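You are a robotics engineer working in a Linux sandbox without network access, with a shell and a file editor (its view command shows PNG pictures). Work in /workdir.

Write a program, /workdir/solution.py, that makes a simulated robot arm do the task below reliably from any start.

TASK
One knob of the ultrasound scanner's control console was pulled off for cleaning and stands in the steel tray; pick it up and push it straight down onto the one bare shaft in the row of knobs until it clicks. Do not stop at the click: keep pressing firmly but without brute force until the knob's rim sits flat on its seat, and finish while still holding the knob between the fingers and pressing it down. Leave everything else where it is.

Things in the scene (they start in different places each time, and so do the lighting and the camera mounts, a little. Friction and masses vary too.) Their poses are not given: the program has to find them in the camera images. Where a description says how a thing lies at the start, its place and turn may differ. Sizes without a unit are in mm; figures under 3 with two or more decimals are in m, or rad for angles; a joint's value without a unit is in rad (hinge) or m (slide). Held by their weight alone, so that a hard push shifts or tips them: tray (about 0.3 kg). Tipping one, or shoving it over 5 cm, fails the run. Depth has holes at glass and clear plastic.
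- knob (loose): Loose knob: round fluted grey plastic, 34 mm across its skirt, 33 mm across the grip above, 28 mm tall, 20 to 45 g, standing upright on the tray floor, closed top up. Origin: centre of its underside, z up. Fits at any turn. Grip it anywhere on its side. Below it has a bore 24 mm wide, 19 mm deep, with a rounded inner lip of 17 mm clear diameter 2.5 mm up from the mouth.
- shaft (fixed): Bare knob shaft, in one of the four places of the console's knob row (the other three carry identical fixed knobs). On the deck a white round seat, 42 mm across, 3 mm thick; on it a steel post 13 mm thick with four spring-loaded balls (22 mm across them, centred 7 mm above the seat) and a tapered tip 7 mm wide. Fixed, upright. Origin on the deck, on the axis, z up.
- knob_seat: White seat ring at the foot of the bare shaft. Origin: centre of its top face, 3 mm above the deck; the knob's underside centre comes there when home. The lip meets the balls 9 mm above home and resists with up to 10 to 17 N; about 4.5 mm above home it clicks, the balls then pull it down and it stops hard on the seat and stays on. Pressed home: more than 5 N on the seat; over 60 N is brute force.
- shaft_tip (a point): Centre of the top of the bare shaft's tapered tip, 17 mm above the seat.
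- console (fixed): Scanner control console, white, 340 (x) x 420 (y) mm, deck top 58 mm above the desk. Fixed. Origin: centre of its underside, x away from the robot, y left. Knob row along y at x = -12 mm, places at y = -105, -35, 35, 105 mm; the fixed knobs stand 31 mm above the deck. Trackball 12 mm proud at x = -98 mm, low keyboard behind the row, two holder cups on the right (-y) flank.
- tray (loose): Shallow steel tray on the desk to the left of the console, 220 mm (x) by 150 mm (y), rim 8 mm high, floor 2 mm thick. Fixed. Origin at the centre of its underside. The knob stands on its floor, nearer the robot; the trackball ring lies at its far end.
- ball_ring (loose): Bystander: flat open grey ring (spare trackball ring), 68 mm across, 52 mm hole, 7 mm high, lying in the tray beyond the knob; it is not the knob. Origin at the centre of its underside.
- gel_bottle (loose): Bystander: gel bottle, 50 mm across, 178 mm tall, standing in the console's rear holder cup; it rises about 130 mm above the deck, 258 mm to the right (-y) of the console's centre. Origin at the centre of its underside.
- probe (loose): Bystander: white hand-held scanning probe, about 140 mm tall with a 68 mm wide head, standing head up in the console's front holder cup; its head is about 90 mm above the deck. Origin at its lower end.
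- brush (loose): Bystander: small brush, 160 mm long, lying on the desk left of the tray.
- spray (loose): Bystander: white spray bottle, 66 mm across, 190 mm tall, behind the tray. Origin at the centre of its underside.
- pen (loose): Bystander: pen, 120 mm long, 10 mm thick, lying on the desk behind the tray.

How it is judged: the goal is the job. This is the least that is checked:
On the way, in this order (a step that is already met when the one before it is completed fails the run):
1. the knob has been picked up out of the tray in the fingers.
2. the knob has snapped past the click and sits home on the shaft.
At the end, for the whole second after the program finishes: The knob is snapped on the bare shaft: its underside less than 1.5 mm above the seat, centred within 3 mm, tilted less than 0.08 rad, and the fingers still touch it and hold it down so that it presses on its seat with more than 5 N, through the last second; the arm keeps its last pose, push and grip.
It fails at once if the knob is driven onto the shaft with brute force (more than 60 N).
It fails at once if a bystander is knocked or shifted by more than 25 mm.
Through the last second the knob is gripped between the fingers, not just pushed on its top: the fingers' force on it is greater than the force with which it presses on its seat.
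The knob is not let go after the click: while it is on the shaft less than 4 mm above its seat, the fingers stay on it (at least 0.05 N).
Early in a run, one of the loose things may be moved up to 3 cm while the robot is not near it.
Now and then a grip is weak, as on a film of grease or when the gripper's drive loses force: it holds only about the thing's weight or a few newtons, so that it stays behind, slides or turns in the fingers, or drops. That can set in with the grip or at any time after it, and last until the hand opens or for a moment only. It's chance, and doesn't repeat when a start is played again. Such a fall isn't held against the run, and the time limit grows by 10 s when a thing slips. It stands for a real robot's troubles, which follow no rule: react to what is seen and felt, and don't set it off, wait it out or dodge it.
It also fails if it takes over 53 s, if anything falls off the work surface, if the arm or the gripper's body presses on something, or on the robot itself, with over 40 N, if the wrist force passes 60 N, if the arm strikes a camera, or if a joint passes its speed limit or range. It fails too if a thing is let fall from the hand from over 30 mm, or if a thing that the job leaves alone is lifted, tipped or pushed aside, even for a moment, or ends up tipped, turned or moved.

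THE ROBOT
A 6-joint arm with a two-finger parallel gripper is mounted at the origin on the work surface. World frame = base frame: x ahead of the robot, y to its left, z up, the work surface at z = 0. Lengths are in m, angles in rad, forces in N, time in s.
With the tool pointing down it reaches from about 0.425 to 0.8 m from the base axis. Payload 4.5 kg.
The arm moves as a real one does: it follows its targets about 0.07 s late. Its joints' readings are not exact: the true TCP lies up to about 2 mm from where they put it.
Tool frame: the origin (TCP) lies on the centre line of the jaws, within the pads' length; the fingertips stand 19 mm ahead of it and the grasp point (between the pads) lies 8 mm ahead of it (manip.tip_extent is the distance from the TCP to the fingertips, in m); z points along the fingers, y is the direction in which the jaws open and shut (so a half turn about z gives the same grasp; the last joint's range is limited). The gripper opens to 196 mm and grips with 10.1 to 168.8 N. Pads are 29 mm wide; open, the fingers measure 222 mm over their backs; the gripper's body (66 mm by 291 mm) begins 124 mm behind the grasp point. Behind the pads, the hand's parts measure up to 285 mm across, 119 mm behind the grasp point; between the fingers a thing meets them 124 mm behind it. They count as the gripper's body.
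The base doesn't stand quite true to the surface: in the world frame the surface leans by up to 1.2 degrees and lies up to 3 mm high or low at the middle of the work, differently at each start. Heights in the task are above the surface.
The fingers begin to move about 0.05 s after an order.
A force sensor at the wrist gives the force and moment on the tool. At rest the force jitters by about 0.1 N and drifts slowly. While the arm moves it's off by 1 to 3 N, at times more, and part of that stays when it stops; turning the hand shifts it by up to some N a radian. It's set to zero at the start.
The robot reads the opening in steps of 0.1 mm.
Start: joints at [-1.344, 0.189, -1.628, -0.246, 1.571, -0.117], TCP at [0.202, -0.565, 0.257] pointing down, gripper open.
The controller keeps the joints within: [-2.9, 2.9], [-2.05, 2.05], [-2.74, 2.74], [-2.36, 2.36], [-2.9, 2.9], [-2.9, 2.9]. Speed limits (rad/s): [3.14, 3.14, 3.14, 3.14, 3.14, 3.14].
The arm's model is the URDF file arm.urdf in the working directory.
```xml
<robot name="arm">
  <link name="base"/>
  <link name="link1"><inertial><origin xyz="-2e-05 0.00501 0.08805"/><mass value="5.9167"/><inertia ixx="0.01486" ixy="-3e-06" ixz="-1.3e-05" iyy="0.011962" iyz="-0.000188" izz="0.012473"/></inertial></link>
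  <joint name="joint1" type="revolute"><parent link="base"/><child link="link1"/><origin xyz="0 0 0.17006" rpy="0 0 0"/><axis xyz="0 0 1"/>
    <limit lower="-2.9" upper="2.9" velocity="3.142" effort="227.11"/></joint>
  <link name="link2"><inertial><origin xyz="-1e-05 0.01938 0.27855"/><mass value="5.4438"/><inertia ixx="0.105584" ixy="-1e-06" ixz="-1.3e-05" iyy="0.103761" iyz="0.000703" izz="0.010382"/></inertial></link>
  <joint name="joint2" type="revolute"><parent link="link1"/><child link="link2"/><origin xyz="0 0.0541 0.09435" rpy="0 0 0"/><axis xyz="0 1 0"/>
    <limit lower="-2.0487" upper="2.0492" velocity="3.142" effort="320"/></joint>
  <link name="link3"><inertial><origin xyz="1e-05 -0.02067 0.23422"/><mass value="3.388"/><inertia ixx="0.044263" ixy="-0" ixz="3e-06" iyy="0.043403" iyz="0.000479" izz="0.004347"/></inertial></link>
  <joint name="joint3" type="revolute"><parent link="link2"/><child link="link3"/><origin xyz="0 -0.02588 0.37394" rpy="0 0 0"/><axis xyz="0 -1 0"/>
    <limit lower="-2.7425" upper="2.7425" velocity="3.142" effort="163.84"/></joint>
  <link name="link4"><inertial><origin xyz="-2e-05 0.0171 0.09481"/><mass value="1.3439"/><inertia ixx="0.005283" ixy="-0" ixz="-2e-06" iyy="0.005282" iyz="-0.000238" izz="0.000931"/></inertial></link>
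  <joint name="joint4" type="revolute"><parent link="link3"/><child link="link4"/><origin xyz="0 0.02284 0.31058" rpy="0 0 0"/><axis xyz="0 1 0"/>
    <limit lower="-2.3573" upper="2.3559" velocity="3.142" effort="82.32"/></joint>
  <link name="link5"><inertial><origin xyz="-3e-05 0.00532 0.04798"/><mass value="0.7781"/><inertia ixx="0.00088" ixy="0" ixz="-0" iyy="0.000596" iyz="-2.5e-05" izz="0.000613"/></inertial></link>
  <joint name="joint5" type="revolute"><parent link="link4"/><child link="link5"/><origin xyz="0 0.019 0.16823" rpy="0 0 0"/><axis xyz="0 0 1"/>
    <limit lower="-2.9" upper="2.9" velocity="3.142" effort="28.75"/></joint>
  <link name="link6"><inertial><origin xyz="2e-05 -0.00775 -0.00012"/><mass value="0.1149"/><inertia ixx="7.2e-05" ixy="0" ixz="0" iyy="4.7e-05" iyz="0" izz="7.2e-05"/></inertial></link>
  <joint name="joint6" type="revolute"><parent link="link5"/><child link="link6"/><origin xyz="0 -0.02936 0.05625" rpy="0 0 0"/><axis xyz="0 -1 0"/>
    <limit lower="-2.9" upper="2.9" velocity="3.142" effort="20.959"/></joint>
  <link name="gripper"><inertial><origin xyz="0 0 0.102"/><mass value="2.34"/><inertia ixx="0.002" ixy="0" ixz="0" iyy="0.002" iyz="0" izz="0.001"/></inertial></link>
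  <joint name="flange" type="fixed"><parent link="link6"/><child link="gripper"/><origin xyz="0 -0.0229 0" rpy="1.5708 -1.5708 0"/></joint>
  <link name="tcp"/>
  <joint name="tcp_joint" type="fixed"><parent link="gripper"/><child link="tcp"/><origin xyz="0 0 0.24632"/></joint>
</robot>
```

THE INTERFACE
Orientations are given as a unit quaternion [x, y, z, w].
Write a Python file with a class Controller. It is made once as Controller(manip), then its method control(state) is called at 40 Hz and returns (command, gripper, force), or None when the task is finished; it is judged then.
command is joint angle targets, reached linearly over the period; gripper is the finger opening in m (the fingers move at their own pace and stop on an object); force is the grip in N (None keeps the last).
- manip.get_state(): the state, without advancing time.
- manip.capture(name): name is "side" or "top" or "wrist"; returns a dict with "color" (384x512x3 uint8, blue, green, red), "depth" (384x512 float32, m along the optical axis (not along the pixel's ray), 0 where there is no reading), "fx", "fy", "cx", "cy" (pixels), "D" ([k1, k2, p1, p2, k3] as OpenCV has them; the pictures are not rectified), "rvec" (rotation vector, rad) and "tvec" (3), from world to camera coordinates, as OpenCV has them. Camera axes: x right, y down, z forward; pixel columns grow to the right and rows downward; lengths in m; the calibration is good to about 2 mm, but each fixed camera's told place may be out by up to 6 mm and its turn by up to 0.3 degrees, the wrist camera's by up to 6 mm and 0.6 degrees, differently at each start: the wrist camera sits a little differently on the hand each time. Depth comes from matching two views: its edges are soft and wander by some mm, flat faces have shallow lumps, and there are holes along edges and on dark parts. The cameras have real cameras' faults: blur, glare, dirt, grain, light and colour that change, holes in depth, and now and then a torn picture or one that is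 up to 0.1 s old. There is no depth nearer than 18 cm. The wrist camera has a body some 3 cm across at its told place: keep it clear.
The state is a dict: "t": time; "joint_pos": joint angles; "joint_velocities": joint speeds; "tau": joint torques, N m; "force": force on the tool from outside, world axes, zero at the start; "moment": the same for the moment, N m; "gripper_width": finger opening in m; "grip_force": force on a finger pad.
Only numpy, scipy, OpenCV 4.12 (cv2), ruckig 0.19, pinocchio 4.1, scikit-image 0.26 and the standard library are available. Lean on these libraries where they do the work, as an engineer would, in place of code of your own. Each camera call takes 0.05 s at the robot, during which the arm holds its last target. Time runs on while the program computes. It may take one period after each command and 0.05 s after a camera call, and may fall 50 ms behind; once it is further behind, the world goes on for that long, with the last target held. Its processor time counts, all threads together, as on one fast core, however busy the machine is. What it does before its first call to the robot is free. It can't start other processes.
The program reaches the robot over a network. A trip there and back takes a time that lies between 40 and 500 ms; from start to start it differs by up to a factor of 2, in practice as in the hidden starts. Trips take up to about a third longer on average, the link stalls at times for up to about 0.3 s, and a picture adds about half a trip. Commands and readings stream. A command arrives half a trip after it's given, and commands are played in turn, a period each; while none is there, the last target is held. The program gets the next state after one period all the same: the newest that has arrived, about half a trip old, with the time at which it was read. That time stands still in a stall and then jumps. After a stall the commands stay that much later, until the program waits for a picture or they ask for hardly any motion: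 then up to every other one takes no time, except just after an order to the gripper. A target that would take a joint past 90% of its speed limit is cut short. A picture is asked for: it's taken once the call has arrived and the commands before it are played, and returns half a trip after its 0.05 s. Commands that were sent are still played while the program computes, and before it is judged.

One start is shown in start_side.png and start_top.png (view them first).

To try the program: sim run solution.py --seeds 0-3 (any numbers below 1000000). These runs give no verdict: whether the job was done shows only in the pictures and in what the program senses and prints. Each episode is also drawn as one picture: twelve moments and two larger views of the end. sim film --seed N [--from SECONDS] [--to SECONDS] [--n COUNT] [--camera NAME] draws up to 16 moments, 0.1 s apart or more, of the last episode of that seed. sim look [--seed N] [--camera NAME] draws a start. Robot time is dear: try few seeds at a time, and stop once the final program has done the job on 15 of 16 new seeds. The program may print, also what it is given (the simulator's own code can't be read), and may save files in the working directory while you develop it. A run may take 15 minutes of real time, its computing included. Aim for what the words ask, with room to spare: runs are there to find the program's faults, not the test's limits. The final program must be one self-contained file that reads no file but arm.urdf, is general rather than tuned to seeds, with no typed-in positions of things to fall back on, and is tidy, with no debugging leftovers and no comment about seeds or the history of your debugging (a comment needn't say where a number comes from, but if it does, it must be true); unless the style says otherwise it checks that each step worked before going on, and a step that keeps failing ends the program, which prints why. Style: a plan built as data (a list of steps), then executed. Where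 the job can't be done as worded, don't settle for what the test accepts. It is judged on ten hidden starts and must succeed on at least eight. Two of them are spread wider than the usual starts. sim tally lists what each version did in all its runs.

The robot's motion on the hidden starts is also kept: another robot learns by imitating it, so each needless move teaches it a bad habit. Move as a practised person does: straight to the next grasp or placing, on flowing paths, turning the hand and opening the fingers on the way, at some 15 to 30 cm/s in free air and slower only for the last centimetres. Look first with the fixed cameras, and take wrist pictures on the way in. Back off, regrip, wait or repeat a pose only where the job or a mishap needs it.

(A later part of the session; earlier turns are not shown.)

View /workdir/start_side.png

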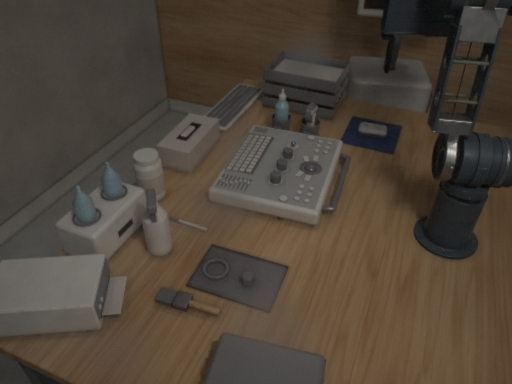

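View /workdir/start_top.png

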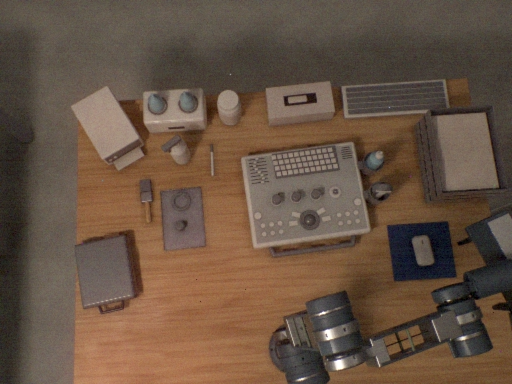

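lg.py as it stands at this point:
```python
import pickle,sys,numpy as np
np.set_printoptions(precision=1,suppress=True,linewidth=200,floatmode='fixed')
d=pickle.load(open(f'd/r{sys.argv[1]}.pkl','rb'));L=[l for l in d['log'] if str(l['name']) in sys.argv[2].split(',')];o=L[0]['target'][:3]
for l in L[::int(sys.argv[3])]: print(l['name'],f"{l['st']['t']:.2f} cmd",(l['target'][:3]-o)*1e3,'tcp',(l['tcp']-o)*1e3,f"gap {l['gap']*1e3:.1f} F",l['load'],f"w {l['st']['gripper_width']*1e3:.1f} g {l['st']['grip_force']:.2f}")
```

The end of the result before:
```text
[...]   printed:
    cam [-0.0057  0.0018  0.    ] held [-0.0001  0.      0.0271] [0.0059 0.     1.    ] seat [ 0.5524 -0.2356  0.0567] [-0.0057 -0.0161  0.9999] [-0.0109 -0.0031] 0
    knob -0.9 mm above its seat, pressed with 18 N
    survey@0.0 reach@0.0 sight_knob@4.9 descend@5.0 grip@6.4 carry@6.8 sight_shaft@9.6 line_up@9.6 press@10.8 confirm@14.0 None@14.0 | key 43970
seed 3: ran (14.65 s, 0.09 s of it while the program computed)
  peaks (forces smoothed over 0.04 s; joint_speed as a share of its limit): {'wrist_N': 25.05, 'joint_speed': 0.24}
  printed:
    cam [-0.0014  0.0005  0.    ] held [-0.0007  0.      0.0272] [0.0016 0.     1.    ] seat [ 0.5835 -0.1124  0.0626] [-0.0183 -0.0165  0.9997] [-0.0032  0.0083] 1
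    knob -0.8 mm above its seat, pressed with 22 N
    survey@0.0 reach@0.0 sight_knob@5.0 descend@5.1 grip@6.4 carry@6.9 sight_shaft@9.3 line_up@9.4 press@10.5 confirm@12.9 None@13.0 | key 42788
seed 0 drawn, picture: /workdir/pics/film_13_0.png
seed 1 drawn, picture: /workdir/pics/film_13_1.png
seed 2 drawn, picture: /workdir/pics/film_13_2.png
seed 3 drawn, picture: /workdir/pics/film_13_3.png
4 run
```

```bash
cd /workdir; python3 lg.py 90448 press,confirm 3; python3 lg.py 43970 press,confirm 3;python3 lg.py 80637 press,confirm 3
```

View /workdir/pics/film_13_2.png

```text
press 11.13 cmd [0.0 0.0 0.0] tcp [-4.7 -0.4 13.1] gap 32.1 F [ 0.9 -0.8  0.6] w 31.6 g 79.99
press 11.21 cmd [ 0.1 -0.0 -0.0] tcp [-1.1 -0.7  8.1] gap 27.1 F [ 0.3  0.2 -0.9] w 31.6 g 79.99
press 11.28 cmd [ 0.1 -0.0 -0.5] tcp [ 0.2 -0.8  4.4] gap 23.4 F [-0.3  0.5 -0.8] w 31.6 g 79.99
press 11.34 cmd [ 0.1  0.0 -2.0] tcp [ 0.3 -0.5  1.7] gap 20.7 F [-0.8 -0.2 -0.7] w 31.6 g 79.99
press 11.42 cmd [ 0.1  0.1 -3.5] tcp [ 0.1 -0.3  0.2] gap 19.2 F [-0.7 -0.1 -1.0] w 31.6 g 79.99
press 11.51 cmd [ 0.1  0.1 -4.8] tcp [ 0.2 -0.2  0.2] gap 19.2 F [-0.5  0.0 -0.8] w 31.6 g 79.99
press 11.57 cmd [ 0.1  0.1 -5.2] tcp [ 0.4 -0.2 -0.2] gap 18.8 F [-0.4  0.2  0.3] w 31.6 g 79.99
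press 11.65 cmd [ 0.0  0.2 -6.5] tcp [ 0.3 -0.1 -1.7] gap 17.3 F [-0.4 -0.0  0.7] w 31.6 g 79.99
press 11.73 cmd [ 0.0  0.2 -7.8] tcp [ 0.2 -0.0 -3.5] gap 15.5 F [-0.1 -0.3  0.3] w 31.6 g 79.99
press 11.81 cmd [ 0.1  0.2 -8.9] tcp [ 0.0  0.1 -4.8] gap 14.2 F [ 0.1 -0.3 -0.1] w 31.6 g 79.99
press 11.88 cmd [  0.1   0.2 -10.0] tcp [ 0.1  0.1 -5.5] gap 13.5 F [-0.4 -0.1 -0.1] w 31.6 g 79.99
press 11.96 cmd [  0.1   0.3 -11.0] tcp [ 0.1  0.1 -6.6] gap 12.4 F [ 0.4 -0.2  0.0] w 31.6 g 79.99
press 12.03 cmd [  0.1   0.3 -12.0] tcp [ 0.1  0.2 -7.9] gap 11.1 F [ 0.1 -0.3 -0.4] w 31.6 g 79.99
press 12.11 cmd [  0.1   0.3 -12.9] tcp [ 0.1  0.2 -9.1] gap 9.9 F [-0.2 -0.3 -0.4] w 31.6 g 79.99
press 12.19 cmd [  0.1   0.3 -13.8] tcp [  0.1   0.2 -10.2] gap 8.8 F [-0.1 -0.0 -0.3] w 31.6 g 79.99
press 12.23 cmd [ -0.1   0.4 -14.7] tcp [  0.2   0.2 -10.7] gap 8.3 F [-1.3  0.3  2.7] w 31.6 g 80.00
press 12.33 cmd [ -0.9   0.8 -15.5] tcp [  0.8  -0.1 -11.2] gap 7.8 F [-5.4  1.7 10.8] w 31.6 g 80.01
press 12.41 cmd [ -2.4   1.5 -16.2] tcp [  1.1  -0.2 -11.6] gap 7.4 F [-11.5   3.5  20.8] w 31.6 g 80.02
press 12.47 cmd [ -2.5   1.5 -16.9] tcp [  0.5   0.0 -13.0] gap 6.0 F [-9.5  2.2 13.6] w 31.6 g 80.00
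press 12.55 cmd [ -1.6   1.1 -17.6] tcp [ -0.1   0.3 -14.3] gap 4.7 F [-5.1  1.4  6.8] w 31.6 g 79.99
press 12.63 cmd [ -0.9   0.8 -18.3] tcp [ -1.2   0.8 -15.6] gap 3.4 F [-2.8  0.2  2.4] w 31.6 g 79.99
press 12.71 cmd [ -0.4   0.6 -18.9] tcp [ -2.4   1.3 -16.7] gap 2.3 F [ 0.4 -1.8 -1.4] w 31.6 g 79.99
press 12.78 cmd [ -0.5   0.6 -19.5] tcp [ -2.6   1.4 -17.3] gap 1.7 F [ 1.3 -2.0 -4.4] w 31.6 g 79.98
press 12.84 cmd [ -1.0   0.9 -20.1] tcp [ -2.5   1.4 -18.2] gap 0.8 F [ 1.5 -1.8 -5.1] w 31.6 g 79.98
press 12.94 cmd [ -1.5   1.1 -20.7] tcp [ -1.9   1.1 -19.3] gap -0.3 F [-0.0 -2.0 -4.7] w 31.6 g 79.99
press 13.01 cmd [ -1.9   1.3 -21.0] tcp [ -1.2   0.8 -19.5] gap -0.5 F [-1.2 -1.0 -1.4] w 31.6 g 79.99
press 13.08 cmd [ -2.2   1.4 -21.4] tcp [ -0.7   0.6 -19.6] gap -0.6 F [-2.6 -0.1  0.4] w 31.6 g 79.99
press 13.13 cmd [ -2.5   1.6 -21.7] tcp [ -0.6   0.6 -19.6] gap -0.6 F [-3.5  0.5  1.8] w 31.6 g 79.99
press 13.22 cmd [ -2.8   1.7 -22.0] tcp [ -0.6   0.6 -19.7] gap -0.7 F [-4.3  0.5  5.2] w 31.6 g 80.00
press 13.31 cmd [ -3.0   1.7 -22.1] tcp [ -0.6   0.6 -19.7] gap -0.7 F [-5.7  0.7 10.6] w 31.6 g 80.01
press 13.38 cmd [ -3.0   1.7 -22.2] tcp [ -0.6   0.6 -19.8] gap -0.8 F [-6.9  1.1 14.2] w 31.6 g 80.01
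press 13.46 cmd [ -3.1   1.7 -22.3] tcp [ -0.6   0.6 -19.8] gap -0.8 F [-7.8  1.5 17.4] w 31.6 g 80.01
press 13.50 cmd [ -3.4   1.8 -22.2] tcp [ -0.6   0.6 -19.8] gap -0.8 F [-8.5  1.7 19.6] w 31.6 g 80.02
press 10.76 cmd [0.0 0.0 0.0] tcp [-4.9  0.1 14.1] gap 33.1 F [1.7 0.1 0.4] w 31.7 g 80.00
press 10.83 cmd [ 0.0 -0.0 -0.0] tcp [-1.4 -0.5  7.6] gap 26.6 F [ 1.3 -1.4 -0.3] w 31.7 g 80.00
press 10.91 cmd [ 0.1 -0.0 -1.0] tcp [-0.2 -0.6  3.2] gap 22.2 F [ 0.3 -1.5 -1.0] w 31.7 g 80.00
press 11.00 cmd [ 0.1  0.0 -2.5] tcp [ 0.0 -0.5  0.6] gap 19.6 F [ 0.4 -0.9 -0.8] w 31.7 g 80.00
press 11.06 cmd [ 0.1  0.0 -3.9] tcp [ 0.0 -0.3  0.1] gap 19.1 F [ 0.2 -0.9 -0.7] w 31.7 g 80.00
press 11.15 cmd [ 0.1  0.0 -5.0] tcp [ 0.3 -0.3  0.0] gap 19.0 F [ 0.1 -0.7  0.2] w 31.7 g 80.00
press 11.22 cmd [ 0.0  0.1 -6.0] tcp [ 0.3 -0.3 -1.2] gap 17.8 F [ 0.2 -0.7  0.6] w 31.7 g 80.00
press 11.29 cmd [ 0.1  0.1 -7.2] tcp [ 0.2 -0.1 -2.8] gap 16.2 F [-0.0 -0.5  0.2] w 31.7 g 80.00
press 11.37 cmd [ 0.1  0.1 -8.4] tcp [ 0.1 -0.0 -4.3] gap 14.7 F [-0.2 -0.7 -0.2] w 31.7 g 80.00
press 11.45 cmd [ 0.1  0.1 -9.5] tcp [ 0.0  0.1 -5.1] gap 13.9 F [-0.1 -0.9 -0.2] w 31.7 g 80.00
press 11.51 cmd [  0.1   0.2 -10.6] tcp [ 0.1  0.0 -5.7] gap 13.3 F [-0.1 -0.7  0.4] w 31.7 g 80.00
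press 11.59 cmd [  0.1   0.2 -11.6] tcp [ 0.1  0.1 -7.1] gap 11.9 F [ 0.2 -0.6 -0.1] w 31.7 g 80.00
press 11.68 cmd [  0.1   0.2 -12.6] tcp [ 0.1  0.1 -8.5] gap 10.5 F [ 0.1 -0.5 -0.6] w 31.7 g 80.00
press 11.73 cmd [  0.1   0.2 -13.5] tcp [ 0.1  0.1 -9.4] gap 9.6 F [ 0.2 -0.5 -0.2] w 31.7 g 80.00
press 11.81 cmd [  0.1   0.2 -14.3] tcp [  0.1   0.1 -10.4] gap 8.6 F [ 0.6 -0.5  0.3] w 31.7 g 80.00
press 11.90 cmd [ -0.1   0.3 -15.1] tcp [  0.4  -0.0 -11.2] gap 7.8 F [-0.5 -0.8  2.8] w 31.7 g 80.00
press 11.97 cmd [ -0.8   0.8 -15.9] tcp [  0.9  -0.3 -11.4] gap 7.6 F [-3.1  0.2  9.7] w 31.7 g 80.00
press 12.05 cmd [ -1.7   1.2 -16.6] tcp [  1.4  -0.7 -11.6] gap 7.4 F [-5.3  0.2 15.1] w 31.7 g 80.01
press 12.12 cmd [ -2.7   1.8 -16.8] tcp [  1.6  -0.8 -11.8] gap 7.2 F [-9.2  2.3 22.0] w 31.7 g 80.01
press 12.19 cmd [ -3.1   2.0 -17.4] tcp [  1.3  -0.5 -12.8] gap 6.3 F [-8.0  2.8 19.2] w 31.7 g 80.01
press 12.26 cmd [ -1.7   1.2 -18.1] tcp [ -0.1   0.3 -14.7] gap 4.3 F [-1.3 -0.0  6.2] w 31.7 g 80.00
press 12.35 cmd [ -0.7   0.6 -18.7] tcp [ -1.3   1.0 -16.2] gap 2.8 F [ 1.6 -1.8  1.2] w 31.7 g 80.00
press 12.41 cmd [ -0.3   0.4 -19.3] tcp [ -2.1   1.5 -17.0] gap 1.9 F [ 4.5 -3.6 -1.8] w 31.7 g 80.00
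press 12.49 cmd [ -0.5   0.5 -19.9] tcp [ -2.7   1.8 -17.8] gap 1.2 F [ 7.2 -5.7 -6.4] w 31.7 g 80.00
press 12.55 cmd [ -0.8   0.7 -20.5] tcp [ -2.4   1.7 -18.5] gap 0.5 F [ 5.2 -4.6 -5.6] w 31.7 g 79.99
press 12.64 cmd [ -1.2   1.0 -21.1] tcp [ -1.6   1.2 -19.6] gap -0.6 F [ 2.5 -2.8 -3.6] w 31.7 g 80.00
press 12.72 cmd [ -1.6   1.1 -21.5] tcp [ -0.8   0.8 -19.8] gap -0.8 F [ 0.2 -1.8  1.5] w 31.7 g 80.00
press 12.80 cmd [ -1.8   1.3 -21.8] tcp [ -0.5   0.6 -19.8] gap -0.8 F [-0.2 -0.2  2.4] w 31.7 g 80.00
press 12.87 cmd [ -2.1   1.5 -22.1] tcp [ -0.3   0.5 -19.8] gap -0.8 F [-1.0  0.0  3.6] w 31.7 g 80.00
press 12.93 cmd [ -2.3   1.6 -22.4] tcp [ -0.3   0.5 -19.9] gap -0.9 F [-2.8  0.5  8.3] w 31.7 g 80.01
press 13.02 cmd [ -2.5   1.7 -22.5] tcp [ -0.3   0.5 -19.9] gap -0.9 F [-4.5  1.2 13.6] w 31.7 g 80.01
press 13.09 cmd [ -2.6   1.7 -22.6] tcp [ -0.2   0.5 -19.9] gap -0.9 F [-6.0  2.3 18.2] w 31.7 g 80.01
press 13.16 cmd [ -3.1   2.0 -22.5] tcp [ -0.2   0.5 -19.9] gap -0.9 F [-7.8  3.4 22.7] w 31.7 g 80.02
press 13.23 cmd [ -3.6   2.2 -22.3] tcp [ -0.2   0.4 -20.0] gap -1.0 F [-8.9  3.8 25.4] w 31.7 g 80.02
press 13.32 cmd [ -4.1   2.5 -22.1] tcp [ -0.2   0.5 -20.0] gap -1.0 F [-9.6  4.4 27.8] w 31.7 g 80.02
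press 13.39 cmd [ -4.0   2.4 -22.0] tcp [ -0.2   0.5 -19.9] gap -0.9 F [-5.3  2.0 23.3] w 31.7 g 80.01
press 13.47 cmd [ -3.0   1.9 -22.0] tcp [ -0.5   0.6 -19.9] gap -0.9 F [ 1.9 -2.2 15.3] w 31.7 g 80.01
press 13.53 cmd [ -2.7   1.7 -22.1] tcp [ -1.0   0.9 -19.9] gap -0.9 F [ 3.5 -2.9 13.2] w 31.7 g 80.01
press 13.62 cmd [ -2.6   1.6 -22.2] tcp [ -1.4   1.2 -19.9] gap -0.9 F [ 3.5 -3.1 11.6] w 31.7 g 80.01
press 13.70 cmd [ -2.7   1.7 -22.4] tcp [ -1.4   1.2 -19.9] gap -0.9 F [ 2.7 -2.6 10.3] w 31.7 g 80.01
press 13.78 cmd [ -2.8   1.7 -22.5] tcp [ -1.3   1.1 -19.9] gap -0.9 F [-1.8 -0.4 13.4] w 31.7 g 80.01
press 13.85 cmd [ -2.9   1.8 -22.6] tcp [ -1.0   0.9 -19.9] gap -0.9 F [-3.5  0.5 15.6] w 31.7 g 80.01
press 13.90 cmd [ -2.9   1.8 -22.6] tcp [ -1.0   0.9 -19.9] gap -0.9 F [-4.8  1.6 17.5] w 31.7 g 80.01
press 9.70 cmd [0.0 0.0 0.0] tcp [-0.6 -1.1  6.7] gap 25.7 F [ 2.7 -0.4  0.2] w 31.7 g 80.00
press 9.77 cmd [ 0.0  0.0 -1.0] tcp [ 0.3 -0.8  3.1] gap 22.1 F [ 1.7 -0.3 -0.2] w 31.7 g 80.00
press 9.86 cmd [-0.0  0.0 -2.5] tcp [ 0.2 -0.5  0.4] gap 19.4 F [ 0.4 -0.4  0.2] w 31.7 g 80.00
press 9.92 cmd [-0.0  0.0 -3.9] tcp [ 0.1 -0.4  0.0] gap 19.0 F [ 0.1 -0.3 -0.4] w 31.7 g 80.00
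press 10.00 cmd [-0.1  0.0 -5.3] tcp [ 0.3 -0.2 -0.7] gap 18.3 F [ 0.1 -0.0  0.1] w 31.7 g 80.00
press 10.07 cmd [-0.1  0.0 -6.6] tcp [ 0.2 -0.1 -2.2] gap 16.8 F [ 0.7 -0.1  0.2] w 31.7 g 80.00
press 10.14 cmd [-0.2  0.1 -7.8] tcp [ 0.1 -0.1 -3.7] gap 15.3 F [ 0.9 -0.3  0.4] w 31.7 g 80.00
press 10.22 cmd [-0.2  0.1 -9.0] tcp [-0.0 -0.0 -5.3] gap 13.7 F [ 0.9 -0.2  0.6] w 31.7 g 80.00
press 10.29 cmd [ -0.2   0.1 -10.1] tcp [-0.1  0.0 -6.4] gap 12.6 F [ 1.0 -0.5  0.3] w 31.7 g 80.00
press 10.38 cmd [ -0.2   0.1 -11.1] tcp [-0.2  0.0 -7.8] gap 11.2 F [ 1.0 -0.4  0.3] w 31.7 g 80.00
press 10.46 cmd [ -0.3   0.1 -12.1] tcp [-0.2  0.1 -9.1] gap 9.9 F [ 0.6 -0.1  0.4] w 31.7 g 80.00
press 10.53 cmd [ -0.3   0.1 -13.0] tcp [ -0.2   0.1 -10.1] gap 8.9 F [ 0.7 -0.1  0.3] w 31.7 g 80.00
press 10.60 cmd [ -0.6   0.1 -13.9] tcp [  0.1   0.1 -10.7] gap 8.3 F [-0.7 -0.4  4.1] w 31.7 g 80.01
press 10.68 cmd [ -1.6   0.1 -14.7] tcp [  0.8   0.0 -11.0] gap 8.0 F [-2.7 -1.0 11.4] w 31.7 g 80.00
press 10.74 cmd [ -2.8   0.2 -15.5] tcp [  1.2   0.0 -11.3] gap 7.7 F [-7.0 -1.7 18.6] w 31.7 g 80.00
press 10.82 cmd [ -2.6   0.2 -16.2] tcp [  0.0   0.0 -13.0] gap 6.0 F [-4.8 -1.0 11.3] w 31.7 g 80.00
press 10.90 cmd [ -1.8   0.1 -17.0] tcp [ -1.0   0.1 -14.1] gap 4.9 F [-1.4 -0.9  5.9] w 31.7 g 80.00
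press 10.97 cmd [ -1.2   0.1 -17.7] tcp [ -2.0   0.1 -14.9] gap 4.0 F [ 1.7 -1.5  3.0] w 31.7 g 80.00
press 11.05 cmd [ -0.8   0.1 -18.3] tcp [ -2.3   0.1 -16.0] gap 3.0 F [ 2.4 -1.6  0.5] w 31.7 g 80.00
press 11.12 cmd [ -0.5   0.1 -19.0] tcp [ -2.4   0.1 -17.4] gap 1.5 F [ 2.7 -1.4 -2.9] w 31.7 g 80.00
press 11.20 cmd [ -0.8   0.2 -19.6] tcp [ -2.4   0.1 -18.7] gap 0.3 F [ 2.8 -1.5 -5.8] w 31.7 g 80.00
press 11.28 cmd [ -1.3   0.2 -20.2] tcp [ -1.8   0.1 -19.2] gap -0.2 F [ 1.4 -1.1 -3.0] w 31.7 g 80.00
press 11.35 cmd [ -1.9   0.2 -20.7] tcp [ -1.2   0.1 -19.4] gap -0.4 F [ 0.0 -0.8  0.0] w 31.7 g 80.00
press 11.43 cmd [ -2.3   0.2 -21.0] tcp [ -0.7   0.1 -19.4] gap -0.4 F [-0.6 -1.0  1.1] w 31.7 g 80.00
press 11.51 cmd [ -2.6   0.2 -21.2] tcp [ -0.6   0.1 -19.5] gap -0.5 F [-2.2 -1.3  4.5] w 31.7 g 80.00
press 11.57 cmd [ -2.8   0.2 -21.4] tcp [ -0.6   0.1 -19.5] gap -0.5 F [-3.8 -1.6 10.3] w 31.7 g 80.00
press 11.65 cmd [ -3.0   0.2 -21.5] tcp [ -0.6   0.1 -19.5] gap -0.5 F [-4.8 -1.5 14.0] w 31.7 g 80.00
press 11.72 cmd [ -3.2   0.2 -21.6] tcp [ -0.6   0.1 -19.5] gap -0.5 F [-5.4 -1.8 16.7] w 31.7 g 80.01
press 11.80 cmd [ -3.6   0.2 -21.5] tcp [ -0.6   0.1 -19.6] gap -0.6 F [-6.1 -1.6 19.2] w 31.7 g 80.01
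```

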